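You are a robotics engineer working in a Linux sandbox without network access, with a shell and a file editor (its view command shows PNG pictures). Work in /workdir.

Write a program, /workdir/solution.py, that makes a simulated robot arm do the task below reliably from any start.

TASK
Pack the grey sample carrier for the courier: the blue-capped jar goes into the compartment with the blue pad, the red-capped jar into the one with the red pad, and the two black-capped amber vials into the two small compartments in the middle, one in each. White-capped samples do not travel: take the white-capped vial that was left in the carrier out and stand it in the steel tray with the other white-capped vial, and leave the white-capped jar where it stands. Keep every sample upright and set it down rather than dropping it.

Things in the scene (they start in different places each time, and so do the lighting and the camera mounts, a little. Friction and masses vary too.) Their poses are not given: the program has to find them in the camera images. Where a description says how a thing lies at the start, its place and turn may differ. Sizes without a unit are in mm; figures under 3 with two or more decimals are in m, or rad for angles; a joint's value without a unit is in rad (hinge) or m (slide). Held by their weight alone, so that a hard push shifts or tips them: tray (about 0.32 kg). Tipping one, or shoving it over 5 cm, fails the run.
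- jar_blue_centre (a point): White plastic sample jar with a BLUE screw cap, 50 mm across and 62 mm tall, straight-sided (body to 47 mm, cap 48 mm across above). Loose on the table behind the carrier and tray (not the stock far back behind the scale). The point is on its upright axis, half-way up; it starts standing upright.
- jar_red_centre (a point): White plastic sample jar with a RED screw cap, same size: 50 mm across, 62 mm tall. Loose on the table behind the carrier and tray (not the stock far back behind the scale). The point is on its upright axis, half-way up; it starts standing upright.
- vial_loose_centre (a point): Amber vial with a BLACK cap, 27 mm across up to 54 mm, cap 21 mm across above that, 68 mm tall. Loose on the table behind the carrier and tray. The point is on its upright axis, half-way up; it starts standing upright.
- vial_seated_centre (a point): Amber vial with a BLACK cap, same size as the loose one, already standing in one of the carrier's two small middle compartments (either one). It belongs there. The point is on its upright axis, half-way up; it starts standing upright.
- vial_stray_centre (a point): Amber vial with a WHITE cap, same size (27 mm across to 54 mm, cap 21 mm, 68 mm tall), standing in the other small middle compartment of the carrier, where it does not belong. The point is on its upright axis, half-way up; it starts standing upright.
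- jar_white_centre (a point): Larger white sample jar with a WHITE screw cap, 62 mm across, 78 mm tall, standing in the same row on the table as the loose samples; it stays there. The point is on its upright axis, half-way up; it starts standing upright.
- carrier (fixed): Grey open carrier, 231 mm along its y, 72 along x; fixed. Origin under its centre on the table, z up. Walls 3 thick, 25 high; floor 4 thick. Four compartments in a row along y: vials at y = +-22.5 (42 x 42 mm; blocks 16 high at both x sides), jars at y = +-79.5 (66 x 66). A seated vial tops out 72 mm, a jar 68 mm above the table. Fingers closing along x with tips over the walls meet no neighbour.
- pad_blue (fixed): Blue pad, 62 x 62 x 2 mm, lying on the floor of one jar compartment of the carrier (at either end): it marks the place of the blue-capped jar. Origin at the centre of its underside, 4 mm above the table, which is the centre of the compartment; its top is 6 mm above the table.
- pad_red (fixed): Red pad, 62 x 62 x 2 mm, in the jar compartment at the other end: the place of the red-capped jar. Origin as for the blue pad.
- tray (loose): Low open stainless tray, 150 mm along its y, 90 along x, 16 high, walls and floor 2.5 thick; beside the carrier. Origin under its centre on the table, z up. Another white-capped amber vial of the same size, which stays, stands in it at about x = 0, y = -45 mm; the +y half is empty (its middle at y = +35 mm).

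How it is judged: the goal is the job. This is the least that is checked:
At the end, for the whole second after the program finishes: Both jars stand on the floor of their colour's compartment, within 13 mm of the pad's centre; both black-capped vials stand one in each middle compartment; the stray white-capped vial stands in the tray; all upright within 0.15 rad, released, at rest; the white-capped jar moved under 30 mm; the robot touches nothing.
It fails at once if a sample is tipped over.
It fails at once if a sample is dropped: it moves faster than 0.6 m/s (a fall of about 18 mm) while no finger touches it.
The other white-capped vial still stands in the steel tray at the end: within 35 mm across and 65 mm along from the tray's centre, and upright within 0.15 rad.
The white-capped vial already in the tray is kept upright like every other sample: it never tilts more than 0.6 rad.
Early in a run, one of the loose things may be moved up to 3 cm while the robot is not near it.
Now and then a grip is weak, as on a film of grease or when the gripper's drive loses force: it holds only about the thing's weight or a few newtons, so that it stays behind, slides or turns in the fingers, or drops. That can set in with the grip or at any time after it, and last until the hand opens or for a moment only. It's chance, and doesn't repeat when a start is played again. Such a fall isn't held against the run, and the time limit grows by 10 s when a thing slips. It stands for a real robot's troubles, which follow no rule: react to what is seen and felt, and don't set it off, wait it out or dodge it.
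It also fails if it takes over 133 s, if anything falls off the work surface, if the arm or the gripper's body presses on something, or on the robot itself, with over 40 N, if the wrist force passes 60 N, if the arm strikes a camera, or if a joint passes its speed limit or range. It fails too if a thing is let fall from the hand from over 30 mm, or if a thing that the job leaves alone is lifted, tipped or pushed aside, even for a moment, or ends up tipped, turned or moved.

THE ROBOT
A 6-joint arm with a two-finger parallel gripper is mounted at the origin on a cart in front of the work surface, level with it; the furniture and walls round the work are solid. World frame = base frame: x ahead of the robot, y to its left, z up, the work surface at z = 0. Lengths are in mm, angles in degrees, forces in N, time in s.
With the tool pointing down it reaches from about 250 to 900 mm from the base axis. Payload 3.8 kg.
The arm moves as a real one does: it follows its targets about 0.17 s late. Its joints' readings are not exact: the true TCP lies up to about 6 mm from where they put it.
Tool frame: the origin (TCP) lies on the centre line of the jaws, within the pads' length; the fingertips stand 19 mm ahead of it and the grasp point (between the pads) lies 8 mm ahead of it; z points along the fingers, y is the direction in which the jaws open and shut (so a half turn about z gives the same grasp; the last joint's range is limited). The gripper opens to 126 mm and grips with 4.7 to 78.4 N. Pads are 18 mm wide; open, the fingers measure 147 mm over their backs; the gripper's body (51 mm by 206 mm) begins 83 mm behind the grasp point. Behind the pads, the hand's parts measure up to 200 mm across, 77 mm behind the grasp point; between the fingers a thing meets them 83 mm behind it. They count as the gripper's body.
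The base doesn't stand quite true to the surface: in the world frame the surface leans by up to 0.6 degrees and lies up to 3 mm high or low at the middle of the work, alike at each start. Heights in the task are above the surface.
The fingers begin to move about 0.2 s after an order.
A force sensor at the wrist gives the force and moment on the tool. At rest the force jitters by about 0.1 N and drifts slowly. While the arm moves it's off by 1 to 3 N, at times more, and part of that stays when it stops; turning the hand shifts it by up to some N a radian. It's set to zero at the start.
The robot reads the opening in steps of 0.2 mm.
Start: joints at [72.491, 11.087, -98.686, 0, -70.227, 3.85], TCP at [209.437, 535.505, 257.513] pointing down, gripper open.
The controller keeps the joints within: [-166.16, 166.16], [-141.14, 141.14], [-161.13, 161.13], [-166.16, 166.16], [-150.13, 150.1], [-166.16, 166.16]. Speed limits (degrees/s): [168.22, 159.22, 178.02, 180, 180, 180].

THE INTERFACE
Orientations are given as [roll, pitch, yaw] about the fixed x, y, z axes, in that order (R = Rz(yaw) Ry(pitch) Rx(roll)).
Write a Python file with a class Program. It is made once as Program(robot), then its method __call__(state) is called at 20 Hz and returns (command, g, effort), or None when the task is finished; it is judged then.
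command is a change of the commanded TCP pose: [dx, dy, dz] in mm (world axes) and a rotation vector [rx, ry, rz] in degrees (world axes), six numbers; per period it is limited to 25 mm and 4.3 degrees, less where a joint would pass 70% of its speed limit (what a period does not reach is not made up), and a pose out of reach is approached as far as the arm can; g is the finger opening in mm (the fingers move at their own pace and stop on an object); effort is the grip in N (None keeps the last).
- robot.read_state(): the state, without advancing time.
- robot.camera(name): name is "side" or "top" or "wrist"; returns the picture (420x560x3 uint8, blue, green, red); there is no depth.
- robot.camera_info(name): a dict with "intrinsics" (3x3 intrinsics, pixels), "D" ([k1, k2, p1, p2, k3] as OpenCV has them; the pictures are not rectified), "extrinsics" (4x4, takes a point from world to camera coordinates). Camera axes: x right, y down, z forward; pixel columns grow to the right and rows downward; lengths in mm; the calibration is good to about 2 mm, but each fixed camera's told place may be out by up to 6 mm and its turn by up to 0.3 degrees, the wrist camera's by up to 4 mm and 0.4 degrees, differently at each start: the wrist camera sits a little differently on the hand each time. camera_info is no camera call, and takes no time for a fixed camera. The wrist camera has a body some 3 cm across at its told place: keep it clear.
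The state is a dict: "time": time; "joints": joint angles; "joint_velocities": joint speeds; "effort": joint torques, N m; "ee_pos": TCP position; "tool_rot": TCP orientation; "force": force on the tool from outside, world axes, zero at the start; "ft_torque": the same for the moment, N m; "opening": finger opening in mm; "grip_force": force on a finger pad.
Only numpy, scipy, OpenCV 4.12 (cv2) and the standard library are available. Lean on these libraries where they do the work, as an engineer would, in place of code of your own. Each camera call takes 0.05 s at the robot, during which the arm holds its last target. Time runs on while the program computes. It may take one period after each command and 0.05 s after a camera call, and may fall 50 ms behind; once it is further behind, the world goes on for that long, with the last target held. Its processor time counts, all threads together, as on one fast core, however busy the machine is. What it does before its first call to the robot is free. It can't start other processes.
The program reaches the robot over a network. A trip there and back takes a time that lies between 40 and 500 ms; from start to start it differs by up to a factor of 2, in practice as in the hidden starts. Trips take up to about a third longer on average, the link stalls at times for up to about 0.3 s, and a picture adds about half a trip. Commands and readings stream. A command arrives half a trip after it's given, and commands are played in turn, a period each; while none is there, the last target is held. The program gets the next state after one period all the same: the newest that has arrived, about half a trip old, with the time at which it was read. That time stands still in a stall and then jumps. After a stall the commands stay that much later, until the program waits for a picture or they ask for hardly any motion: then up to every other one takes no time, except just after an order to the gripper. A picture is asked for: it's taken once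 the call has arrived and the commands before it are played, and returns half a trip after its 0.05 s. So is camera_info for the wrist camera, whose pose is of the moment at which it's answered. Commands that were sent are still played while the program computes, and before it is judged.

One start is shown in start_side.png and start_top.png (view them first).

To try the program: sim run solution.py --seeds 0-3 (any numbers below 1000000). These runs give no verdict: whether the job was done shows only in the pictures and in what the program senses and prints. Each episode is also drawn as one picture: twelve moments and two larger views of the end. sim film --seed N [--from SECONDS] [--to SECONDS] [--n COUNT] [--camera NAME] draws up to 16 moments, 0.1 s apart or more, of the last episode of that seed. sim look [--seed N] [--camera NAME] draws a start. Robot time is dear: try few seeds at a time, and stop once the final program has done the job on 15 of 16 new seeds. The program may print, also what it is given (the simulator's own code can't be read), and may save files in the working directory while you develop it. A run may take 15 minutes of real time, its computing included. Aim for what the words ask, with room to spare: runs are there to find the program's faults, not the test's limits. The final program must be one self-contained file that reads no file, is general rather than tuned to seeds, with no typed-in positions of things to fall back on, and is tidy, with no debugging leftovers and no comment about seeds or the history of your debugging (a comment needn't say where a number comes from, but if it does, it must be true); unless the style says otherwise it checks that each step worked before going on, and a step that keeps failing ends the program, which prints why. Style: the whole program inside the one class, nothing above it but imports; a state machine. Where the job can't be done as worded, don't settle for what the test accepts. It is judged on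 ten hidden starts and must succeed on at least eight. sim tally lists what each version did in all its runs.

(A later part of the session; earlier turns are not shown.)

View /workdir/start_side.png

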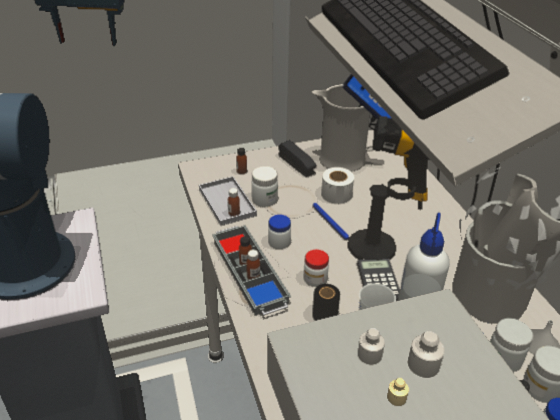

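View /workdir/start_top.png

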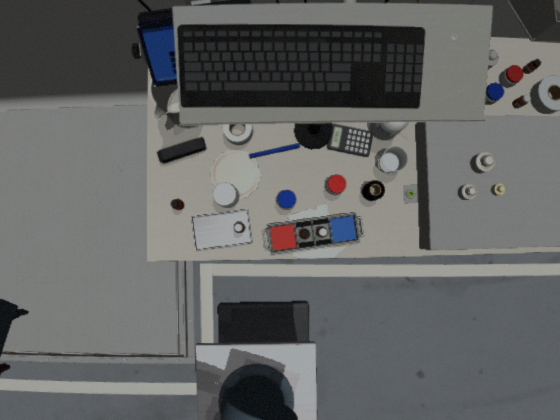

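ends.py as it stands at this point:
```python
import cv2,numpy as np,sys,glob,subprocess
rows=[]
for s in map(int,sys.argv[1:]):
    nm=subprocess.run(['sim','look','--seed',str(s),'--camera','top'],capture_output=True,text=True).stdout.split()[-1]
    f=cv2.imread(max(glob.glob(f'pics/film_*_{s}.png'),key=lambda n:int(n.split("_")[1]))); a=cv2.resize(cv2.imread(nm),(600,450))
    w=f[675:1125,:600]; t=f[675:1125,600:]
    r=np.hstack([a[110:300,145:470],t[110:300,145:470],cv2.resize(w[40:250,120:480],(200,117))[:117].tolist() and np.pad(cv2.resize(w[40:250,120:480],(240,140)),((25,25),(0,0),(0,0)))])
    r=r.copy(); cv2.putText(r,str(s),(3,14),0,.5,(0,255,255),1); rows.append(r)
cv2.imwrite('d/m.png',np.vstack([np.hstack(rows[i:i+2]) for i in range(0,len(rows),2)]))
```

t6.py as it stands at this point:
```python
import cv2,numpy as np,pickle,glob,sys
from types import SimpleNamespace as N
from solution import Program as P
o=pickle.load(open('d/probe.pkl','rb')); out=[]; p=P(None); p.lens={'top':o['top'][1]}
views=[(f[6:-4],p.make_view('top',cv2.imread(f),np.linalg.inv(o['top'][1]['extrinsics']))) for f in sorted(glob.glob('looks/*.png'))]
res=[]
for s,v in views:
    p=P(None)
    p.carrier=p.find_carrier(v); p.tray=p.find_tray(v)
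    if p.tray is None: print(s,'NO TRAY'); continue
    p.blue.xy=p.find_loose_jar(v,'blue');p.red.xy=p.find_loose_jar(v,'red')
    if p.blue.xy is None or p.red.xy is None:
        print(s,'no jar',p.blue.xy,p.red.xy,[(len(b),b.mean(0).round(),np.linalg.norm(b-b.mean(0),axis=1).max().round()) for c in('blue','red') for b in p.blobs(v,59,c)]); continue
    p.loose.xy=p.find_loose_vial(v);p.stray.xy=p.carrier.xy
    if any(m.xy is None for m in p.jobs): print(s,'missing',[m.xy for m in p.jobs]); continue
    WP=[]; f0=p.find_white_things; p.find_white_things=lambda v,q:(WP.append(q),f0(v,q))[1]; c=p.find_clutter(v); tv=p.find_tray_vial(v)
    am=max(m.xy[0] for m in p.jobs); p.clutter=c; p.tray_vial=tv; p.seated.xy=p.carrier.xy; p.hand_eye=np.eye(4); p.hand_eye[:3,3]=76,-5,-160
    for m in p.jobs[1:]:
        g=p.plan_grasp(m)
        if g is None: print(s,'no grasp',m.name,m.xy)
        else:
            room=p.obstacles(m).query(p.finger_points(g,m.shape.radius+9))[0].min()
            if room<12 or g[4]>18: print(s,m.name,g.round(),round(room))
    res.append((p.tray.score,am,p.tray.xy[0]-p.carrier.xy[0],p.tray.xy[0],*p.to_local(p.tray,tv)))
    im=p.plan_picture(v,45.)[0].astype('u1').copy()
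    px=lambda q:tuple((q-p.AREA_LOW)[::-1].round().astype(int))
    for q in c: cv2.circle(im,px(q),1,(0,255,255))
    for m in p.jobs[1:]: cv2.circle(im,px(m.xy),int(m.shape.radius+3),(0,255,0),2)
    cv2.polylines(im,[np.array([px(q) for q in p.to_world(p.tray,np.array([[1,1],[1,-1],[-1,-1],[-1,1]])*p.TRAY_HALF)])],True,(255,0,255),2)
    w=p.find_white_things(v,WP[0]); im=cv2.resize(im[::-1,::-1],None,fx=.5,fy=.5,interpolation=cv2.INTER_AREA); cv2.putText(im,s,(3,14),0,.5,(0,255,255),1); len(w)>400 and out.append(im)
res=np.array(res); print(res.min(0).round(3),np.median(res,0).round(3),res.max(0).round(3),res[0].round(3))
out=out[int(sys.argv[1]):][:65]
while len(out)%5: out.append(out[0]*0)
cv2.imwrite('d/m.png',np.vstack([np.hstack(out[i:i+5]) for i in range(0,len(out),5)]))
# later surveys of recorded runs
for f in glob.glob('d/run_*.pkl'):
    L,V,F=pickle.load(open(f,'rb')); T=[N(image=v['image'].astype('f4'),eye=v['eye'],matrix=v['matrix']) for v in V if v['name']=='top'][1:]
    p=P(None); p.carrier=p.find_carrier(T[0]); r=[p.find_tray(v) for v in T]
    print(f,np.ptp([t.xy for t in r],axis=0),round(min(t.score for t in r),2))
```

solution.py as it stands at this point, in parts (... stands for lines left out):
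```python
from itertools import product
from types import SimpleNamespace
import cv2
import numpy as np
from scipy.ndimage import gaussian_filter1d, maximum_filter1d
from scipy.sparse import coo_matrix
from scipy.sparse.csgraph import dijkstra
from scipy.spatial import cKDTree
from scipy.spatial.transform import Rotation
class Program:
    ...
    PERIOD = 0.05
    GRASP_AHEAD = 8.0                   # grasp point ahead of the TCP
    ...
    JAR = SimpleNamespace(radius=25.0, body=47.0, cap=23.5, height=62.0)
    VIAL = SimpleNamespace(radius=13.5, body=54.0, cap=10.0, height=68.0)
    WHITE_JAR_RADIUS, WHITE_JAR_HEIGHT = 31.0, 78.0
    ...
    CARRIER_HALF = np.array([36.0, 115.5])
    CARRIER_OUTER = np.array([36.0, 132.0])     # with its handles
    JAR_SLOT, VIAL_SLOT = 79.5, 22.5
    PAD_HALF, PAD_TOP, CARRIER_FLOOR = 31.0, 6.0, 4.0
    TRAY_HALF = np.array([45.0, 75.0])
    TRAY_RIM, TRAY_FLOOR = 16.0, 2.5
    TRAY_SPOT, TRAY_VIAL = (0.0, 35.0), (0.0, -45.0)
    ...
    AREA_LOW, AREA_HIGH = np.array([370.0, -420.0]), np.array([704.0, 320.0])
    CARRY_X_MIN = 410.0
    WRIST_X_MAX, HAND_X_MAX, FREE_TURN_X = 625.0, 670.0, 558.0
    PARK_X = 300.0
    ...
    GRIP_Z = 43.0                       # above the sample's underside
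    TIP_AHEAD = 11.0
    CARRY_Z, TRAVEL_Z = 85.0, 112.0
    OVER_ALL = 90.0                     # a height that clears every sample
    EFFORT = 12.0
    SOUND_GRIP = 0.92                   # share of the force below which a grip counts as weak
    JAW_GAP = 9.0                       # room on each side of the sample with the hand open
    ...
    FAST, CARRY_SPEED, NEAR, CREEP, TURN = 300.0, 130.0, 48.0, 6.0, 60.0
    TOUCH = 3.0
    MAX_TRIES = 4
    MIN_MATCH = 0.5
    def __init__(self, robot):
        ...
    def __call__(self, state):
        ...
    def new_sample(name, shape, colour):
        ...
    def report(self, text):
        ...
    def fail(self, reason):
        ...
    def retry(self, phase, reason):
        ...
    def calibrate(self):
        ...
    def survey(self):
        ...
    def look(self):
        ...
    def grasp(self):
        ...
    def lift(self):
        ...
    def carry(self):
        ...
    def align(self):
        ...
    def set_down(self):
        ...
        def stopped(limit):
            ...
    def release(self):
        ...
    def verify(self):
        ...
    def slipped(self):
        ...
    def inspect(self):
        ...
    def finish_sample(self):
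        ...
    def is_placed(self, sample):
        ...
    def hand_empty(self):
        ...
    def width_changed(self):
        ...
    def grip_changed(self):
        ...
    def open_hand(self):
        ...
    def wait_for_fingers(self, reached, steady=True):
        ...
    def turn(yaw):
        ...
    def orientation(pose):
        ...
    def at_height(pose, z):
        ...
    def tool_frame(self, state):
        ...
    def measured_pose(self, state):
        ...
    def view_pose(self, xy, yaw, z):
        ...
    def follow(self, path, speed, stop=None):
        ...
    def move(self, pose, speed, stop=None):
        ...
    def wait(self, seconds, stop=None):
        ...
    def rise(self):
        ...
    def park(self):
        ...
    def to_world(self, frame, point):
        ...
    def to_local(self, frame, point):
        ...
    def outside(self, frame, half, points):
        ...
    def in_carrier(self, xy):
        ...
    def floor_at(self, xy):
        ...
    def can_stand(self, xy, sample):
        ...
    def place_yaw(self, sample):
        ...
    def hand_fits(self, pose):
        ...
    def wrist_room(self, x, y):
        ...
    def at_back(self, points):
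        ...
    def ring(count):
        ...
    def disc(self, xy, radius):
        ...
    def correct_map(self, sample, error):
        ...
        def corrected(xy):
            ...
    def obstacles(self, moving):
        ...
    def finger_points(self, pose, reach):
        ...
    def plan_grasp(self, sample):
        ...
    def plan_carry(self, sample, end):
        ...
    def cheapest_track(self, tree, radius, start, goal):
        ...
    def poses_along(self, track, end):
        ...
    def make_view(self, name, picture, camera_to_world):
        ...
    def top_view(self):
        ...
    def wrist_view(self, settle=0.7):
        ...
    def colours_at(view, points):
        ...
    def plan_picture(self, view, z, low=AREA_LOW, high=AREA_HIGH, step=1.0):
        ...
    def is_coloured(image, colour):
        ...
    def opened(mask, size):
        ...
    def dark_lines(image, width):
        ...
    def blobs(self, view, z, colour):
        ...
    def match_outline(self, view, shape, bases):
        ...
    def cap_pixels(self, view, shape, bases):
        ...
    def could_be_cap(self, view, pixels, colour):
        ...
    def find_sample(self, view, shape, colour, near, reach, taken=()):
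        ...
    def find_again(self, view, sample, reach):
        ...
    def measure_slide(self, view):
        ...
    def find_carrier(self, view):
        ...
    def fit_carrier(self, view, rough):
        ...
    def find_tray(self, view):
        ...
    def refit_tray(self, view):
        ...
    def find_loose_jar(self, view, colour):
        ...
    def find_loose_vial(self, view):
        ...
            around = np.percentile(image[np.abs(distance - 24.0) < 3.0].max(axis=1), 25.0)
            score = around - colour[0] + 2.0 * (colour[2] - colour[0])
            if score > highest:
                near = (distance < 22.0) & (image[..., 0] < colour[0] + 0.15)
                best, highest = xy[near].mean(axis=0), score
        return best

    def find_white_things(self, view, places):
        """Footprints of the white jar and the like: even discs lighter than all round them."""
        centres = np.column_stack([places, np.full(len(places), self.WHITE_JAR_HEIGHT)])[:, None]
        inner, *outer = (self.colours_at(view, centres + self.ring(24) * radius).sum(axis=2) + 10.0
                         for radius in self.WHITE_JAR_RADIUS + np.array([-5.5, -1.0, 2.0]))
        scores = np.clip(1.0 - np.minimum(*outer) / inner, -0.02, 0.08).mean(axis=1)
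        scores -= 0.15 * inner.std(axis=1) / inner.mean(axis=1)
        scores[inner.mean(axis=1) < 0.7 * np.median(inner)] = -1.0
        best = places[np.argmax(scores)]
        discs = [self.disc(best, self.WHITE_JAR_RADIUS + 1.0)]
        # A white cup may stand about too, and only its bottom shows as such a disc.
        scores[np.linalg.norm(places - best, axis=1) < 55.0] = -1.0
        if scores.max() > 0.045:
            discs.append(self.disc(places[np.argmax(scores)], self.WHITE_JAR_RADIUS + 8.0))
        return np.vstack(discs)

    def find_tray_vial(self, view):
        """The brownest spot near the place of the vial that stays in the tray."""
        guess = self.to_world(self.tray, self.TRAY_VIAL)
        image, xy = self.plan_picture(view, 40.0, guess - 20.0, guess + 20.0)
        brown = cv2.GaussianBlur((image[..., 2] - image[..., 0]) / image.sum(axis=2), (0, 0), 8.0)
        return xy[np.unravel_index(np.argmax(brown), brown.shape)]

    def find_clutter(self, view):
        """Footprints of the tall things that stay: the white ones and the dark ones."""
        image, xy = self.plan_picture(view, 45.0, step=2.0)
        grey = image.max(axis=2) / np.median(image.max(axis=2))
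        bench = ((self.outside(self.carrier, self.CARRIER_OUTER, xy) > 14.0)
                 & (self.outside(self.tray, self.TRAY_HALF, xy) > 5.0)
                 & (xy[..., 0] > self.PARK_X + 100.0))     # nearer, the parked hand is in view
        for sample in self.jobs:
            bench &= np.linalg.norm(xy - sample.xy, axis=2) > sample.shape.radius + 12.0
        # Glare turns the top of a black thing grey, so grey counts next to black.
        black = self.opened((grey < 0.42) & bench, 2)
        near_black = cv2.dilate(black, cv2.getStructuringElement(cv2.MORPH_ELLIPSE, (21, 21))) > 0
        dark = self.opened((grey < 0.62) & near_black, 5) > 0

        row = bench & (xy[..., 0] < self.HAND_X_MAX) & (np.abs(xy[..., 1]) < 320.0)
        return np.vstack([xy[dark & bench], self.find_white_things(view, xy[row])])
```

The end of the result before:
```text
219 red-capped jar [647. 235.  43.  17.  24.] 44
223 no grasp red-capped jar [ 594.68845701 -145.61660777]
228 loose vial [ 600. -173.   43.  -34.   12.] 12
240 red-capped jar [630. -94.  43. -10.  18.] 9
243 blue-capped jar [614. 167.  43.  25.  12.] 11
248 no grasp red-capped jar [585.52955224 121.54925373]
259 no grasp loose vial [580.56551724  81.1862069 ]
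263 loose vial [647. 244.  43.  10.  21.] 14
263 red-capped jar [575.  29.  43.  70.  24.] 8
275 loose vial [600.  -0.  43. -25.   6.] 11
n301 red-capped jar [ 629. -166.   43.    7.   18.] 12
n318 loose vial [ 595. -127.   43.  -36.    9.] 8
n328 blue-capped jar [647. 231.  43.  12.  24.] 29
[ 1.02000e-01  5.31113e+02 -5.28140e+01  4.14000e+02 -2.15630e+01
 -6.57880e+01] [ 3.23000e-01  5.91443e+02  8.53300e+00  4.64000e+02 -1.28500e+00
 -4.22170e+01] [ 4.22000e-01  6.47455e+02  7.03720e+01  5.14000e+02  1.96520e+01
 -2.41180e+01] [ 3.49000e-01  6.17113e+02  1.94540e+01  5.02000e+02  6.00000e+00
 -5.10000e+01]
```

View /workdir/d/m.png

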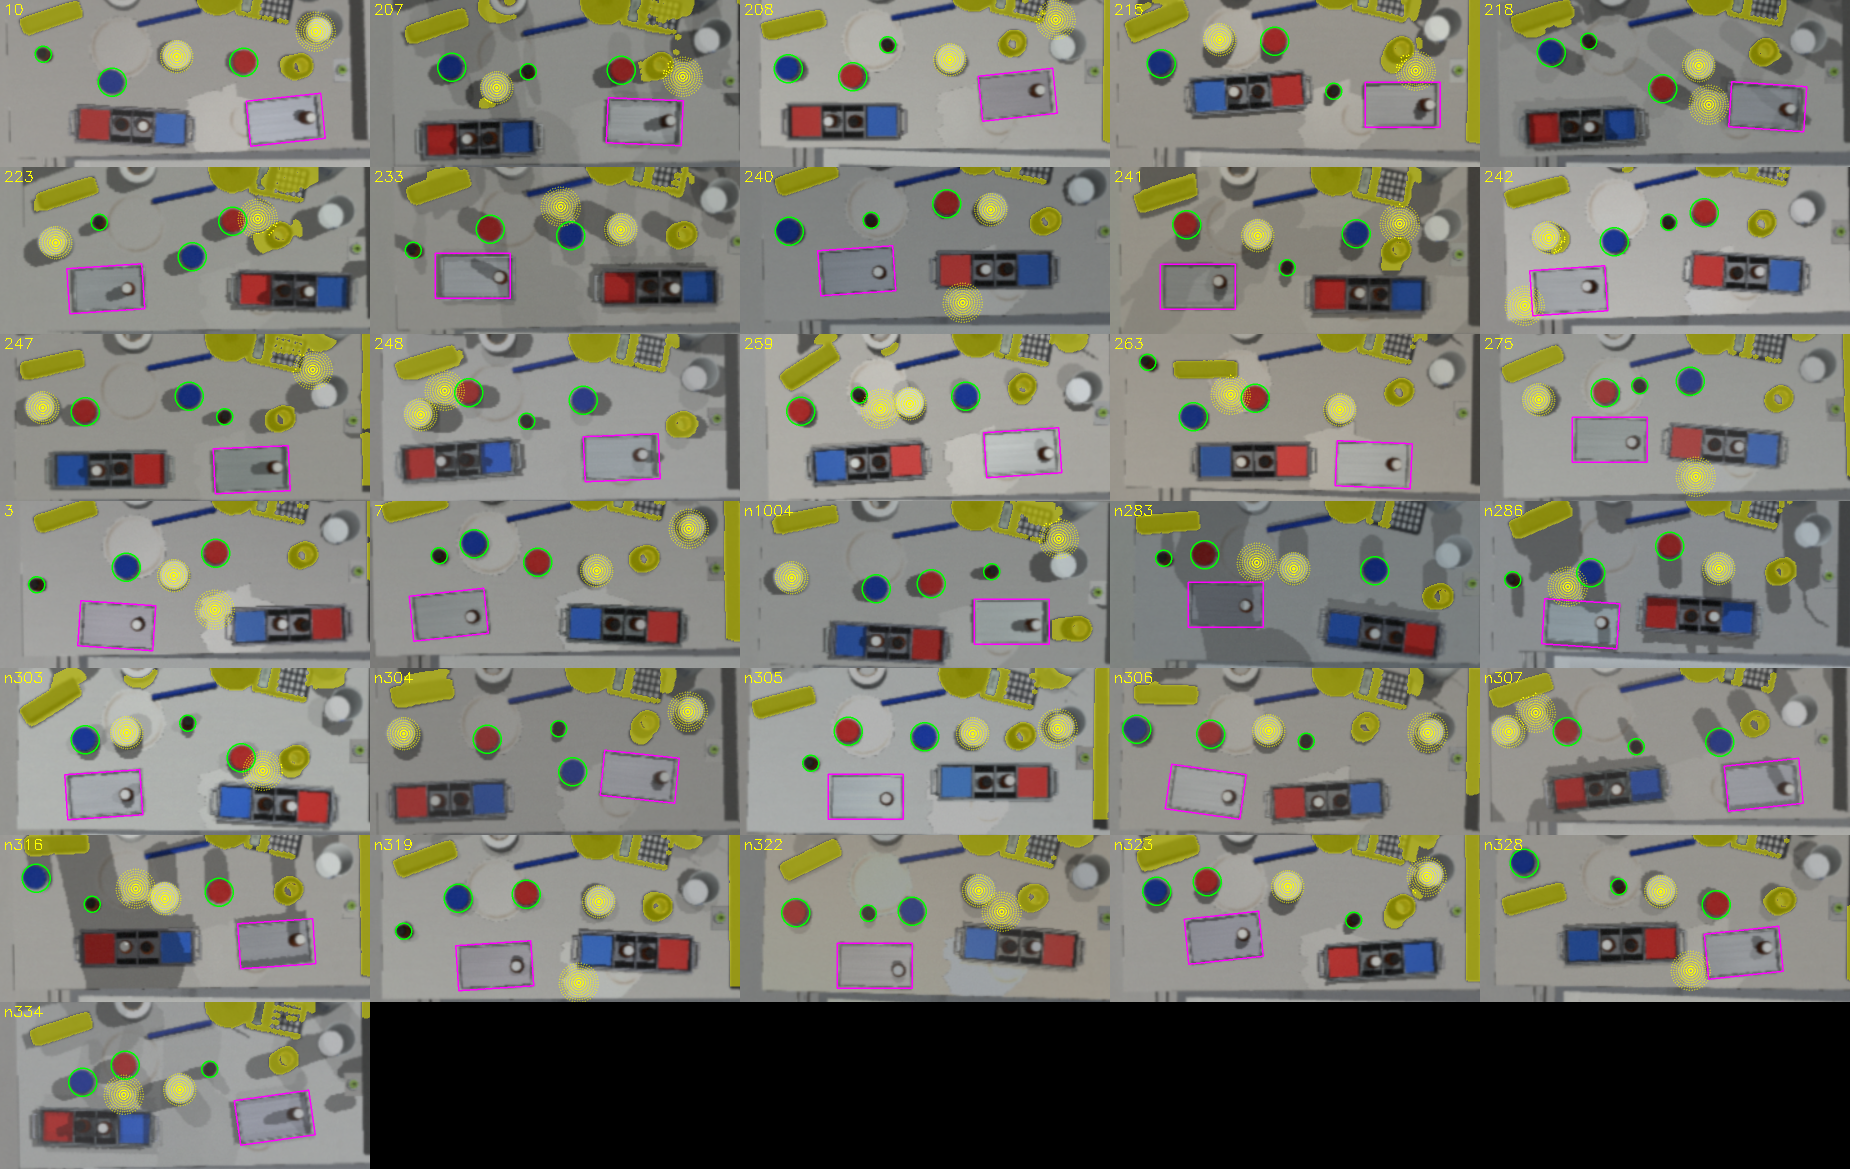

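```bash
cd /workdir; python3 - <<'E'
s=open('solution.py').read()
def R(a,b):
    global s
    assert s.count(a)==1,a
    s=s.replace(a,b)
R('''    def find_white_things(self, view, places):
        """Footprints of the white jar and the like: even discs lighter than all round them."""''','''    def find_white_jar(self, view, places):
        """The place where an even disc of the jar's size is lighter than all round it."""''')
i=s.index("        best = places[np.argmax(scores)]"); j=s.index("    def find_tray_vial(")
s=s[:i]+"        return places[np.argmax(scores)]\n\n"+s[j:]
i=s.index("        row = bench & (xy")
s=s[:i]+'''        row = bench & (xy[..., 0] < self.HAND_X_MAX) & (np.abs(xy[..., 1]) < 300.0)
        white_jar = self.find_white_jar(view, xy[row])
        return np.vstack([xy[dark & bench], self.disc(white_jar, self.WHITE_JAR_RADIUS + 1.0)])
'''
R("the white ones and the dark ones","the white jar and whatever is dark")
open('solution.py','w').write(s)
t=open('t6.py').read()
t=t.replace("WP=[]; f0=p.find_white_things; p.find_white_things=lambda v,q:(WP.append(q),f0(v,q))[1]; ","").replace("w=p.find_white_things(v,WP[0]); ","").replace("len(w)>400 and ","")
open('t6.py','w').write(t)
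E
diff d/prev.py solution.py; python3 t6.py 0 | grep -v run_; ls looks | wc -l; sed -n 322,480p solution.py
```

```text
610,611c610,611
<             cost = (0.03 * (self.place_yaw(sample) - yaw) + 0.3 * pose[4] - min(room, 22.0)
<                     - 0.4 * np.clip(to_carrier.min(), 0.0, 8.0))
---
>             cost = (0.03 * (self.place_yaw(sample) - yaw) + 0.2 * pose[4] + 0.015 * pose[4] ** 2
>                     - min(room, 22.0) - 0.4 * np.clip(to_carrier.min(), 0.0, 8.0))
902c902
<         """The place where an even disc of the jar's size is lighter than its surroundings all round."""
---
>         """The place where an even disc of the jar's size is lighter than all round it."""
924c924
<                  & (xy[..., 0] > self.carrier.xy[0]))
---
>                  & (xy[..., 0] > self.PARK_X + 100.0))     # nearer, the parked hand is in view
219 red-capped jar [647. 235.  43.  17.  24.] 44
228 loose vial [ 600. -173.   43.  -34.   12.] 12
240 red-capped jar [630. -94.  43. -10.  18.] 9
243 blue-capped jar [614. 167.  43.  25.  12.] 11
263 loose vial [647. 244.  43.  10.  21.] 14
275 loose vial [600.  -0.  43. -25.   6.] 11
n301 red-capped jar [ 629. -166.   43.    7.   18.] 12
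n318 loose vial [ 595. -127.   43.  -36.    9.] 8
n328 blue-capped jar [647. 231.  43.  12.  24.] 29
[ 1.02000e-01  5.31113e+02 -5.28140e+01  4.14000e+02 -2.15630e+01
 -6.57880e+01] [ 3.23000e-01  5.91443e+02  8.53300e+00  4.64000e+02 -1.28500e+00
 -4.22170e+01] [ 4.22000e-01  6.47455e+02  7.03720e+01  5.14000e+02  1.96520e+01
 -2.41180e+01] [ 3.49000e-01  6.17113e+02  1.94540e+01  5.02000e+02  6.00000e+00
 -5.10000e+01]
161
                                (lowest, self.CREEP, self.TOUCH)):
            if free and z < self.pose[2]:
                free = yield from self.move(self.at_height(above, z), speed, stopped(limit))
        if free:
            yield from self.wait(0.5, stopped(self.TOUCH))
        if self.width_changed():
            return self.retry("SLIPPED", f"the {sample.name} moved in the fingers on the way down")
        contact_z = self.measured_pose(self.state)[2]
        if contact_z > standing + 11.0:
            yield from self.move(self.at_height(above, contact_z + 8.0), self.NEAR)
            yield from self.wait(0.4)
            return self.retry("ALIGN" if spot is sample.goal else "SLIPPED",
                              f"the {sample.name} touched something above the floor")
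        yield from self.move(self.at_height(above, contact_z + 0.8), self.NEAR)
        sample.xy = spot
        return "RELEASE"

    def release(self):
        """Let go and withdraw upwards."""
        yield from self.open_hand()
        yield from self.rise()
        return "VERIFY"

    def verify(self):
        """See whether the sample stands in its place; if not, it has to be picked up again."""
        sample = self.sample
        self.opening = 2 * (sample.shape.radius + self.JAW_GAP)
        view = yield from self.wrist_view()
        found = self.find_again(view, sample, 16.0)
        if found is not None:
            sample.xy = found
            if self.is_placed(sample):
                return self.finish_sample()
        return "LOOK"

    def slipped(self):
        """The grip is weak or lost: set the sample down if it is still held, and grasp it anew."""
        sample, hold = self.sample, self.hold
        sample.xy = (self.measured_pose(self.state)[:2] + self.pose[:2]) / 2
        view = yield from self.wrist_view(0.3)
        if self.hand_empty():
            self.report(f"the {sample.name} slipped out of the hand")
            if self.state["opening"] > 5.0:
                return "RELEASE"
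            yield from self.rise()
            return "VERIFY"
        hold.slide = self.measure_slide(view)
        hold.width, hold.force = self.state["opening"], self.state["grip_force"]
        self.report(f"weak grip on the {sample.name}: {hold.force:.1f} N, slid {hold.slide:.0f} mm")
        here = self.pose[:2].copy()
        if np.linalg.norm(here - hold.origin) < 1.0 or self.can_stand(here, sample):
            hold.spot = here
            return "SET_DOWN"
        return self.retry("CARRY", f"no room here to set the {sample.name} down")

    def inspect(self):
        """Last look into the carrier: all four samples must stand in their compartments."""
        self.opening = 100.0
        nadir = self.carrier.xy + (10.0, 0.0)
        yield from self.move(self.view_pose(nadir, self.carrier.yaw, 150.0), self.FAST)
        view = yield from self.wrist_view()
        for sample in (self.blue, self.red, self.loose, self.seated):
            found = self.find_again(view, sample, 12.0)
            if found is not None:
                sample.xy = found
            if found is None or not self.is_placed(sample):
                return self.retry("INSPECT", f"the {sample.name} is not seen in its compartment")
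        self.report("the carrier is packed")
        return "DONE"

    # ------------------------------------------------------------------ holding a sample

    def finish_sample(self):
        sample = self.sample
        sample.placed = True
        self.misses = 0
        off = np.linalg.norm(sample.xy - sample.goal)
        self.report(f"the {sample.name} stands in its place, {off:.1f} mm from the middle")
        return "SURVEY"

    def is_placed(self, sample):
        if sample is self.stray:
            inside = self.TRAY_HALF - sample.shape.radius
            return np.all(np.abs(self.to_local(self.tray, sample.xy)) < inside)
        return np.linalg.norm(sample.xy - sample.goal) < 12.0

    def hand_empty(self):
        return self.state["opening"] < 2 * self.sample.shape.cap - 4.0

    def width_changed(self):
        return abs(self.state["opening"] - self.hold.width) > 1.2

    def grip_changed(self):
        """Whether the pads' force has sagged or the fingers have moved."""
        return self.state["grip_force"] < self.SOUND_GRIP * self.hold.force or self.width_changed()

    def open_hand(self):
        self.opening = 2 * (self.sample.shape.radius + self.JAW_GAP) - 2.0
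        yield from self.wait_for_fingers(lambda opening: opening > self.opening - 4.0, steady=False)

    def wait_for_fingers(self, reached, steady=True):
        """Wait until the opening passes the test and, if asked, has stopped changing."""
        recent = []
        for _ in range(int(3.0 / self.PERIOD)):
            yield np.zeros(6)
            if not recent or self.state["time"] > recent[-1][0]:
                recent = recent[-3:] + [(self.state["time"], self.state["opening"])]
            still = len(recent) == 4 and np.ptp([opening for _, opening in recent]) < 0.3
            if reached(self.state["opening"]) and (still or not steady):
                return

    # ------------------------------------------------------------------ motion

    @staticmethod
    def turn(yaw):
        c, s = np.cos(np.radians(yaw)), np.sin(np.radians(yaw))
        return np.array([[c, -s], [s, c]])

    @staticmethod
    def orientation(pose):
        return Rotation.from_euler("xyz", [180.0, -pose[4], pose[3]], degrees=True)

    @staticmethod
    def at_height(pose, z):
        return np.array([pose[0], pose[1], z, pose[3], pose[4]])

    def tool_frame(self, state):
        frame = np.eye(4)
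        frame[:3, :3] = Rotation.from_euler("xyz", state["tool_rot"], degrees=True).as_matrix()
        frame[:3, 3] = state["ee_pos"] - np.array([0.0, 0.0, self.table_z])
        return frame

    def measured_pose(self, state):
        point = self.tool_frame(state) @ (0.0, 0.0, self.GRASP_AHEAD, 1.0)
        return np.array([*point[:3], state["tool_rot"][2], -state["tool_rot"][1]])

    def view_pose(self, xy, yaw, z):
        """Hand pose that puts the wrist camera straight above xy, or as far back as it may go."""
        xy = np.minimum(xy, (self.HAND_X_MAX - 20.0, np.inf))
        offset = self.turn(yaw) @ (self.hand_eye[:2, 3] * (1.0, -1.0))
        x, y = xy - offset
        return np.array([x + 1.3 * min(self.wrist_room(x, y) - 1.0, 0.0), y, z, yaw, 0.0])

    def follow(self, path, speed, stop=None):
        """Run through the poses with smooth ends; returns False if `stop` cut the move short."""
        path = np.vstack([self.pose, path])
        legs = np.diff(path, axis=0)
        # Leaning, or turning while leant, swings the whole wrist and so has to be slower.
        swing = np.hypot(legs[:, 3] * (1.0 + np.abs(path[:, 4]).max() / 30.0), 2.5 * legs[:, 4])
        times = np.maximum(np.linalg.norm(legs[:, :3], axis=1) / speed, swing / self.TURN)
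        clock = np.concatenate([[0.0], np.cumsum(times + 1e-9)])
        count = int(np.ceil(clock[-1] / self.PERIOD))
        ramp = int(np.clip(min(speed / 10.0, 2 * count), 1, 8))
        pace = np.convolve(np.ones(count), np.ones(ramp))
        for t in np.cumsum(pace) / pace.sum() * clock[-1]:
            if stop is not None and stop():
                return False
            pose = np.array([np.interp(t, clock, column) for column in path.T])
            old, new = self.orientation(self.pose), self.orientation(pose)
```

```bash
cd /workdir; md5sum solution.py; sim run solution.py --seeds 2000-2007 | grep -v drawn; python3 ends.py $(seq 2000 2007)
```

View /workdir/d/m.png

```text
55eda4f2b06cd8dc2e0f79738ca613f7  solution.py
seed 2000: ran (95.52 s, 0.74 s of it while the program computed)
  peaks (forces smoothed over 0.04 s; joint_speed as a share of its limit): {'wrist_N': 24.64, 'joint_speed': 0.39}
  printed:
      30.5 s  the stray vial stands in its place, 0.6 mm from the middle
      51.2 s  the loose vial stands in its place, 0.5 mm from the middle
      71.5 s  the red-capped jar stands in its place, 0.6 mm from the middle
      91.2 s  the blue-capped jar stands in its place, 0.8 mm from the middle
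      94.2 s  the carrier is packed
seed 2001: ran (88.23 s, 0.62 s of it while the program computed)
  peaks (forces smoothed over 0.04 s; joint_speed as a share of its limit): {'wrist_N': 27.2, 'joint_speed': 0.48}
  printed:
      27.1 s  the stray vial stands in its place, 1.0 mm from the middle
      44.5 s  the loose vial stands in its place, 1.2 mm from the middle
      63.3 s  the red-capped jar stands in its place, 0.2 mm from the middle
      83.3 s  the blue-capped jar stands in its place, 0.9 mm from the middle
      86.9 s  the carrier is packed
seed 2002: ran (87.38 s, 0.62 s of it while the program computed)
  peaks (forces smoothed over 0.04 s; joint_speed as a share of its limit): {'wrist_N': 25.6, 'joint_speed': 0.34}
  printed:
      26.6 s  the stray vial stands in its place, 1.0 mm from the middle
      44.2 s  the loose vial stands in its place, 1.3 mm from the middle
      61.7 s  the red-capped jar stands in its place, 0.2 mm from the middle
      83.3 s  the blue-capped jar stands in its place, 0.6 mm from the middle
      86.0 s  the carrier is packed
seed 2003: ran (88.48 s, 0.68 s of it while the program computed)
  peaks (forces smoothed over 0.04 s; joint_speed as a share of its limit): {'wrist_N': 26.94, 'joint_speed': 0.33}
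  printed:
      26.9 s  the stray vial stands in its place, 1.0 mm from the middle
      45.5 s  the loose vial stands in its place, 0.5 mm from the middle
      63.3 s  the red-capped jar stands in its place, 0.5 mm from the middle
      84.3 s  the blue-capped jar stands in its place, 0.6 mm from the middle
      87.1 s  the carrier is packed
seed 2004: ran (116.94 s, 0.75 s of it while the program computed)
  peaks (forces smoothed over 0.04 s; joint_speed as a share of its limit): {'wrist_N': 27.03, 'joint_speed': 0.47}
  printed:
      28.2 s  the stray vial stands in its place, 1.5 mm from the middle
      46.9 s  the loose vial stands in its place, 1.0 mm from the middle
      55.1 s  weak grip on the blue-capped jar: 7.2 N, slid 0 mm
      68.4 s  weak grip on the blue-capped jar: 10.0 N, slid 0 mm
      92.0 s  the blue-capped jar stands in its place, 0.8 mm from the middle
     112.5 s  the red-capped jar stands in its place, 0.5 mm from the middle
     115.6 s  the carrier is packed
seed 2005: ran (96.84 s, 0.5 s of it while the program computed)
  peaks (forces smoothed over 0.04 s; joint_speed as a share of its limit): {'wrist_N': 25.71, 'joint_speed': 0.48}
  printed:
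      23.8 s  the stray vial stands in its place, 0.5 mm from the middle
      41.1 s  the loose vial stands in its place, 0.7 mm from the middle
      59.0 s  the blue-capped jar stands in its place, 0.6 mm from the middle
      68.3 s  weak grip on the red-capped jar: 7.7 N, slid 9 mm
      92.0 s  the red-capped jar stands in its place, 1.3 mm from the middle
      95.5 s  the carrier is packed
seed 2006: ran (96.36 s, 0.51 s of it while the program computed)
  peaks (forces smoothed over 0.04 s; joint_speed as a share of its limit): {'wrist_N': 24.08, 'joint_speed': 0.37}
  printed:
      17.9 s  weak grip on the stray vial: 5.2 N, slid 0 mm
      40.1 s  the stray vial stands in its place, 0.9 mm from the middle
      57.0 s  the loose vial stands in its place, 0.5 mm from the middle
      74.6 s  the blue-capped jar stands in its place, 0.9 mm from the middle
      92.2 s  the red-capped jar stands in its place, 0.9 mm from the middle
      95.0 s  the carrier is packed
seed 2007: ran (88.57 s, 0.65 s of it while the program computed)
  peaks (forces smoothed over 0.04 s; joint_speed as a share of its limit): {'wrist_N': 27.4, 'joint_speed': 0.4}
  printed:
      27.4 s  the stray vial stands in its place, 1.3 mm from the middle
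      46.4 s  the loose vial stands in its place, 1.5 mm from the middle
      64.2 s  the red-capped jar stands in its place, 0.6 mm from the middle
      83.9 s  the blue-capped jar stands in its place, 0.9 mm from the middle
      87.2 s  the carrier is packed
8 run
```

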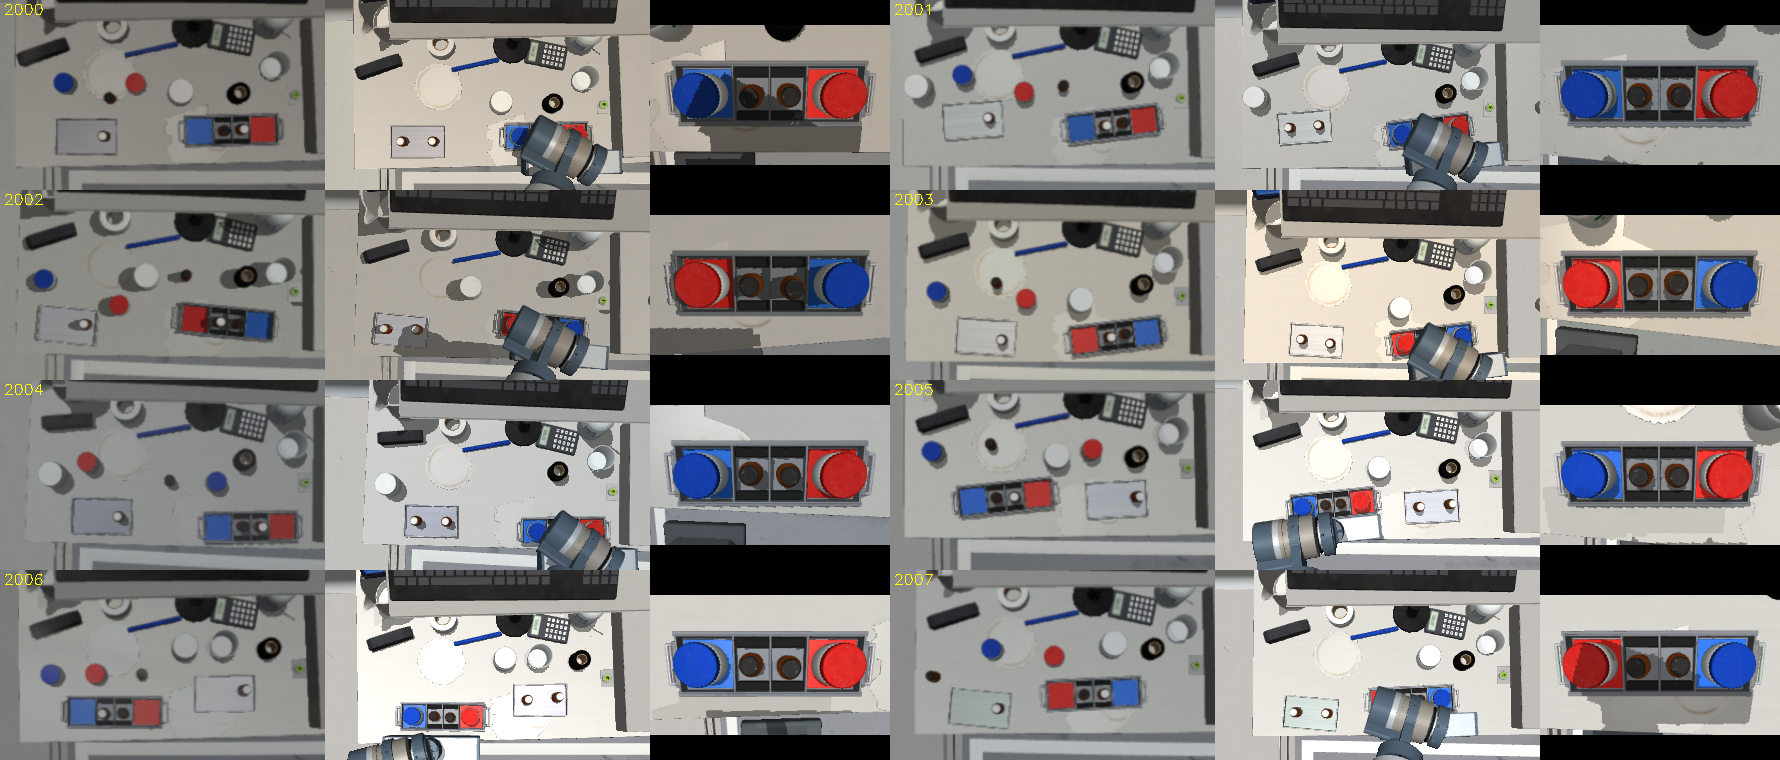

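```bash
cd /workdir; sim run solution.py --seeds 2008-2015 | grep -v drawn; python3 ends.py $(seq 2008 2015); md5sum solution.py; sim tally; grep -n -i -E "seed|debug|open\(|pickle" solution.py
```

View /workdir/d/m.png

```text
seed 2008: ran (87.65 s, 0.59 s of it while the program computed)
  peaks (forces smoothed over 0.04 s; joint_speed as a share of its limit): {'wrist_N': 24.76, 'joint_speed': 0.42}
  printed:
      26.5 s  the stray vial stands in its place, 1.7 mm from the middle
      44.0 s  the loose vial stands in its place, 1.2 mm from the middle
      64.2 s  the blue-capped jar stands in its place, 0.4 mm from the middle
      83.5 s  the red-capped jar stands in its place, 0.8 mm from the middle
      86.3 s  the carrier is packed
seed 2009: ran (80.51 s, 0.44 s of it while the program computed)
  peaks (forces smoothed over 0.04 s; joint_speed as a share of its limit): {'wrist_N': 24.02, 'joint_speed': 0.34}
  printed:
      23.9 s  the stray vial stands in its place, 0.6 mm from the middle
      40.0 s  the loose vial stands in its place, 0.4 mm from the middle
      56.8 s  the blue-capped jar stands in its place, 0.5 mm from the middle
      75.9 s  the red-capped jar stands in its place, 0.5 mm from the middle
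      79.2 s  the carrier is packed
seed 2010: ran (79.46 s, 0.63 s of it while the program computed)
  peaks (forces smoothed over 0.04 s; joint_speed as a share of its limit): {'wrist_N': 26.54, 'joint_speed': 0.36}
  printed:
      23.0 s  the stray vial stands in its place, 1.3 mm from the middle
      39.8 s  the loose vial stands in its place, 1.5 mm from the middle
      57.9 s  the blue-capped jar stands in its place, 0.6 mm from the middle
      75.2 s  the red-capped jar stands in its place, 1.1 mm from the middle
      78.1 s  the carrier is packed
seed 2011: ran (87.13 s, 0.62 s of it while the program computed)
  peaks (forces smoothed over 0.04 s; joint_speed as a share of its limit): {'wrist_N': 24.91, 'joint_speed': 0.47}
  printed:
      27.1 s  the stray vial stands in its place, 1.4 mm from the middle
      44.3 s  the loose vial stands in its place, 0.6 mm from the middle
      64.0 s  the red-capped jar stands in its place, 1.2 mm from the middle
      82.7 s  the blue-capped jar stands in its place, 0.7 mm from the middle
      85.8 s  the carrier is packed
seed 2012: ran (82.5 s, 0.54 s of it while the program computed)
  peaks (forces smoothed over 0.04 s; joint_speed as a share of its limit): {'wrist_N': 26.52, 'joint_speed': 0.35}
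  printed:
      24.2 s  the stray vial stands in its place, 0.9 mm from the middle
      42.4 s  the loose vial stands in its place, 0.8 mm from the middle
      58.9 s  the blue-capped jar stands in its place, 1.5 mm from the middle
      78.1 s  the red-capped jar stands in its place, 1.0 mm from the middle
      81.2 s  the carrier is packed
seed 2013: ran (88.63 s, 0.64 s of it while the program computed)
  peaks (forces smoothed over 0.04 s; joint_speed as a share of its limit): {'wrist_N': 25.57, 'joint_speed': 0.51}
  printed:
      26.7 s  the stray vial stands in its place, 1.1 mm from the middle
      44.4 s  the loose vial stands in its place, 0.7 mm from the middle
      60.6 s  the blue-capped jar stands in its place, 0.6 mm from the middle
      84.4 s  the red-capped jar stands in its place, 0.6 mm from the middle
      87.3 s  the carrier is packed
seed 2014: ran (83.51 s, 0.57 s of it while the program computed)
  peaks (forces smoothed over 0.04 s; joint_speed as a share of its limit): {'wrist_N': 27.76, 'joint_speed': 0.47}
  printed:
      24.2 s  the stray vial stands in its place, 0.5 mm from the middle
      42.0 s  the loose vial stands in its place, 0.6 mm from the middle
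      58.6 s  the red-capped jar stands in its place, 0.6 mm from the middle
      78.6 s  the blue-capped jar stands in its place, 1.5 mm from the middle
      82.2 s  the carrier is packed
seed 2015: ran (87.27 s, 0.68 s of it while the program computed)
  peaks (forces smoothed over 0.04 s; joint_speed as a share of its limit): {'wrist_N': 22.52, 'joint_speed': 0.43}
  printed:
      27.6 s  the stray vial stands in its place, 1.5 mm from the middle
      46.5 s  the loose vial stands in its place, 0.5 mm from the middle
      65.4 s  the red-capped jar stands in its place, 0.4 mm from the middle
      83.1 s  the blue-capped jar stands in its place, 0.2 mm from the middle
      85.9 s  the carrier is packed
8 run
55eda4f2b06cd8dc2e0f79738ca613f7  solution.py
version 1, probe.py: 1 runs, on seeds 0; peak wrist force 0 N, highest fall 0 mm, largest shift of a thing to be left alone 0 mm
version 2, probe.py: 1 runs, on seeds 0; peak wrist force 2 N, highest fall 0 mm, largest shift of a thing to be left alone 0 mm
version 3, dev.py: 1 runs, on seeds 0; peak wrist force 7 N, highest fall 0 mm, largest shift of a thing to be left alone 0 mm
version 4, dev.py: 2 runs, on seeds 0-1; peak wrist force 28 N, highest fall 0 mm, largest shift of a thing to be left alone 0 mm
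version 5, dev.py: 4 runs, on seeds 1-4; peak wrist force 28 N, highest fall 0 mm, largest shift of a thing to be left alone 0 mm
version 6, dev.py: 8 runs, on seeds 5-12; peak wrist force 28 N, highest fall 0 mm, largest shift of a thing to be left alone 0 mm
version 7, solution.py: 16 runs, on seeds 100-115; peak wrist force 49 N, highest fall 0 mm, largest shift of a thing to be left alone 0 mm
version 8, dev.py: 1 runs, on seeds 111; peak wrist force 1 N, highest fall 0 mm, largest shift of a thing to be left alone 0 mm
version 9, solution.py: 5 runs, on seeds 111,216,219,257,263; peak wrist force 27 N, highest fall 10 mm, largest shift of a thing to be left alone 0 mm
version 10, solution.py: 9 runs, on seeds 263,1000-1007; peak wrist force 27 N, highest fall 0 mm, largest shift of a thing to be left alone 115 mm
version 11, solution.py as it stands: 16 runs, on seeds 2000-2015; peak wrist force 28 N, highest fall 0 mm, largest shift of a thing to be left alone 0 mm
```

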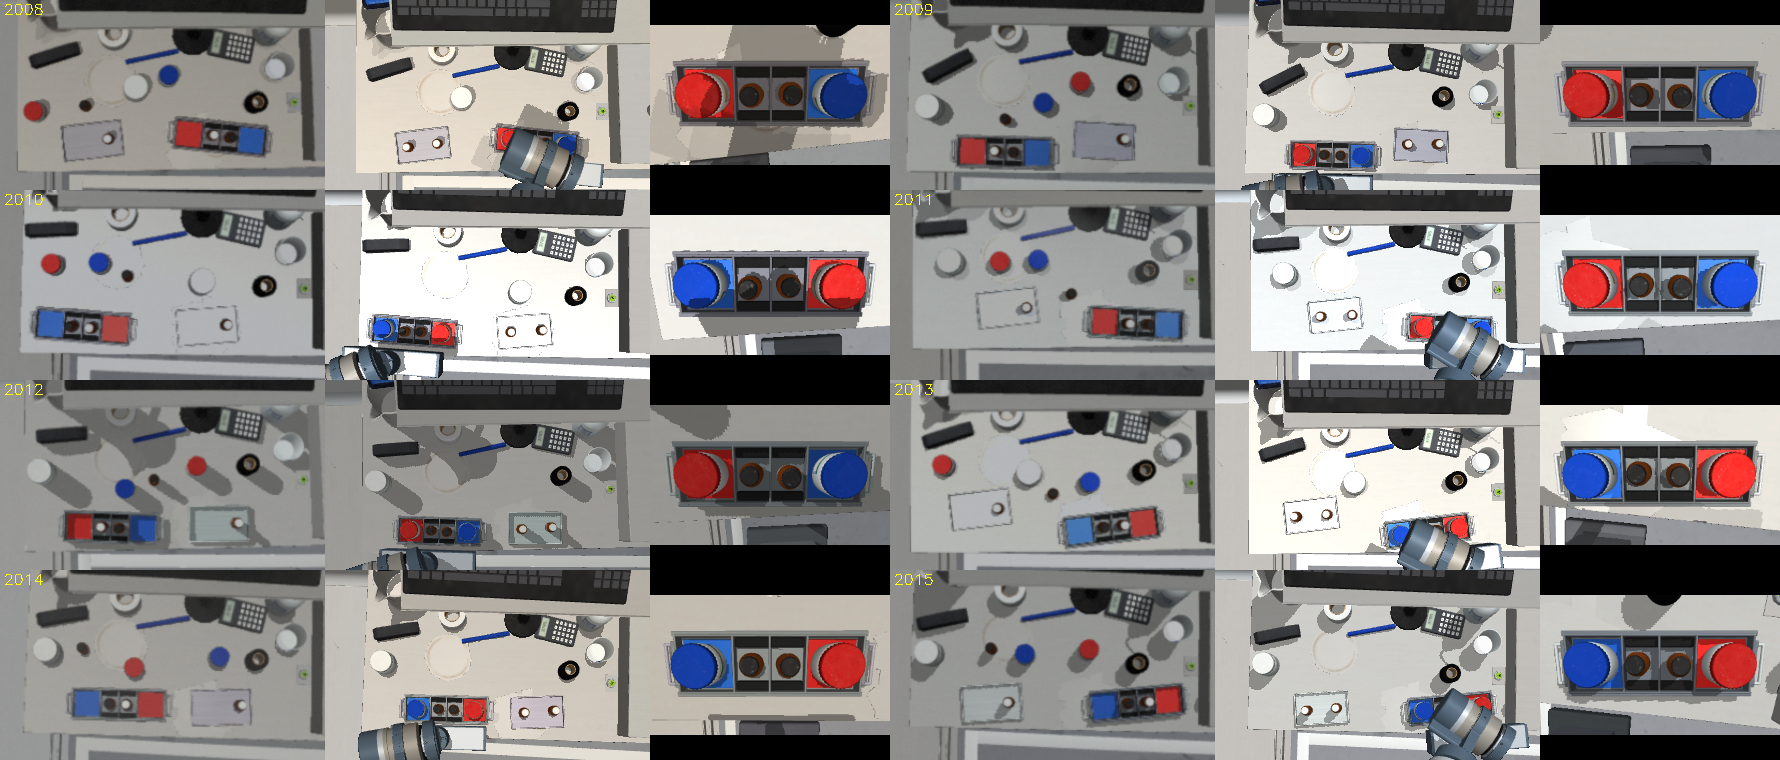

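```bash
cd /workdir; f=$(sim film --seed 1001 --from 14 --to 24 --n 8 --camera side | awk '{print $NF}' | tail -1); cp $f d/a.png; sim run solution.py --seeds 1001; python3 ends.py 1001 1001; sim tally | tail -2
```

View /workdir/d/a.png

View /workdir/d/m.png

```text
seed 1001: ran (82.76 s, 0.53 s of it while the program computed)
  peaks (forces smoothed over 0.04 s; joint_speed as a share of its limit): {'wrist_N': 23.7, 'joint_speed': 0.45}
  printed:
      24.4 s  the stray vial stands in its place, 0.5 mm from the middle
      41.8 s  the loose vial stands in its place, 0.8 mm from the middle
      60.4 s  the blue-capped jar stands in its place, 0.5 mm from the middle
      78.5 s  the red-capped jar stands in its place, 0.6 mm from the middle
      81.4 s  the carrier is packed
seed 1001 drawn, picture: /workdir/pics/film_65_1001.png
1 run
version 10, solution.py: 9 runs, on seeds 263,1000-1007; peak wrist force 27 N, highest fall 0 mm, largest shift of a thing to be left alone 115 mm
version 11, solution.py as it stands: 17 runs, on seeds 1001,2000-2015; peak wrist force 28 N, highest fall 0 mm, largest shift of a thing to be left alone 0 mm
```

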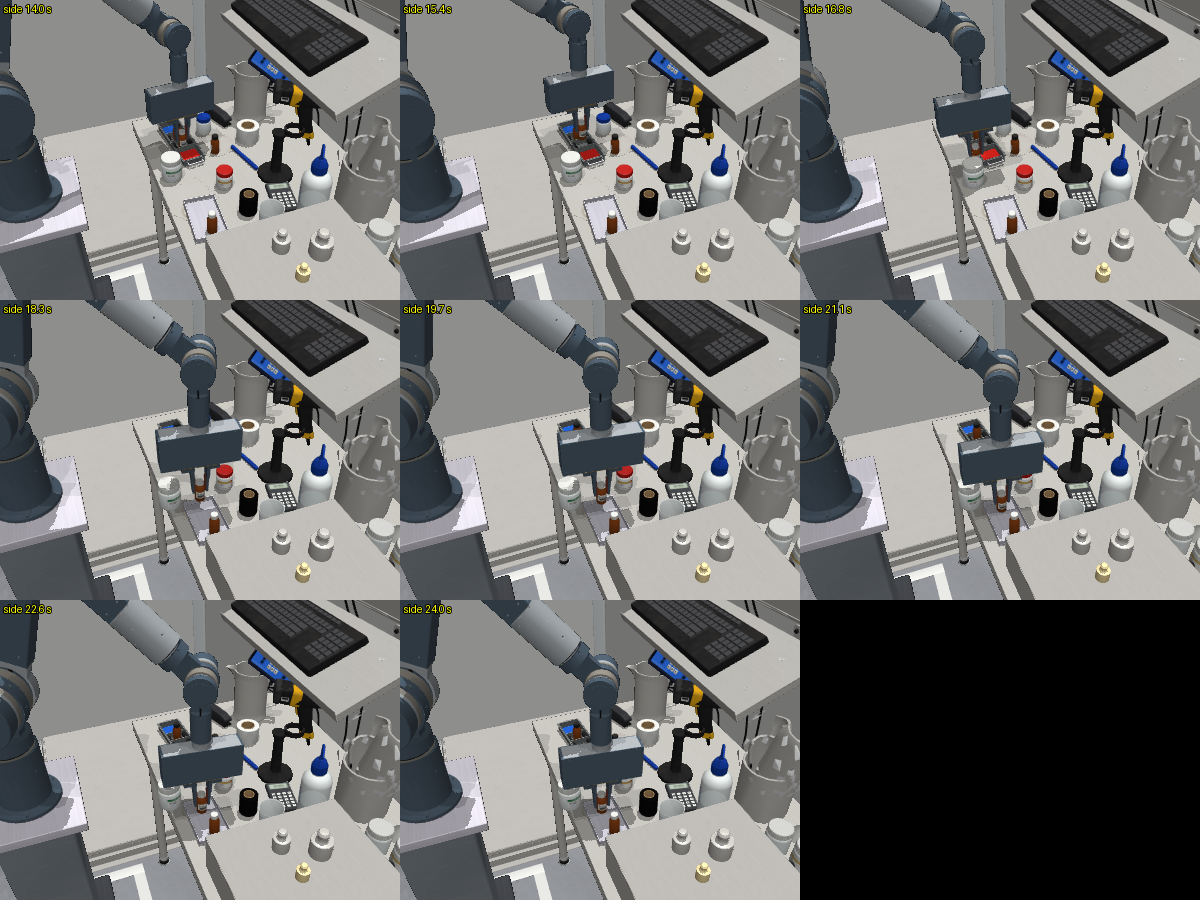

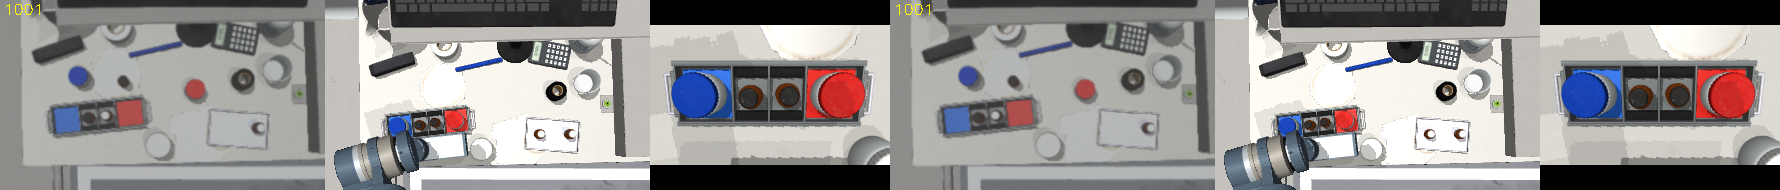

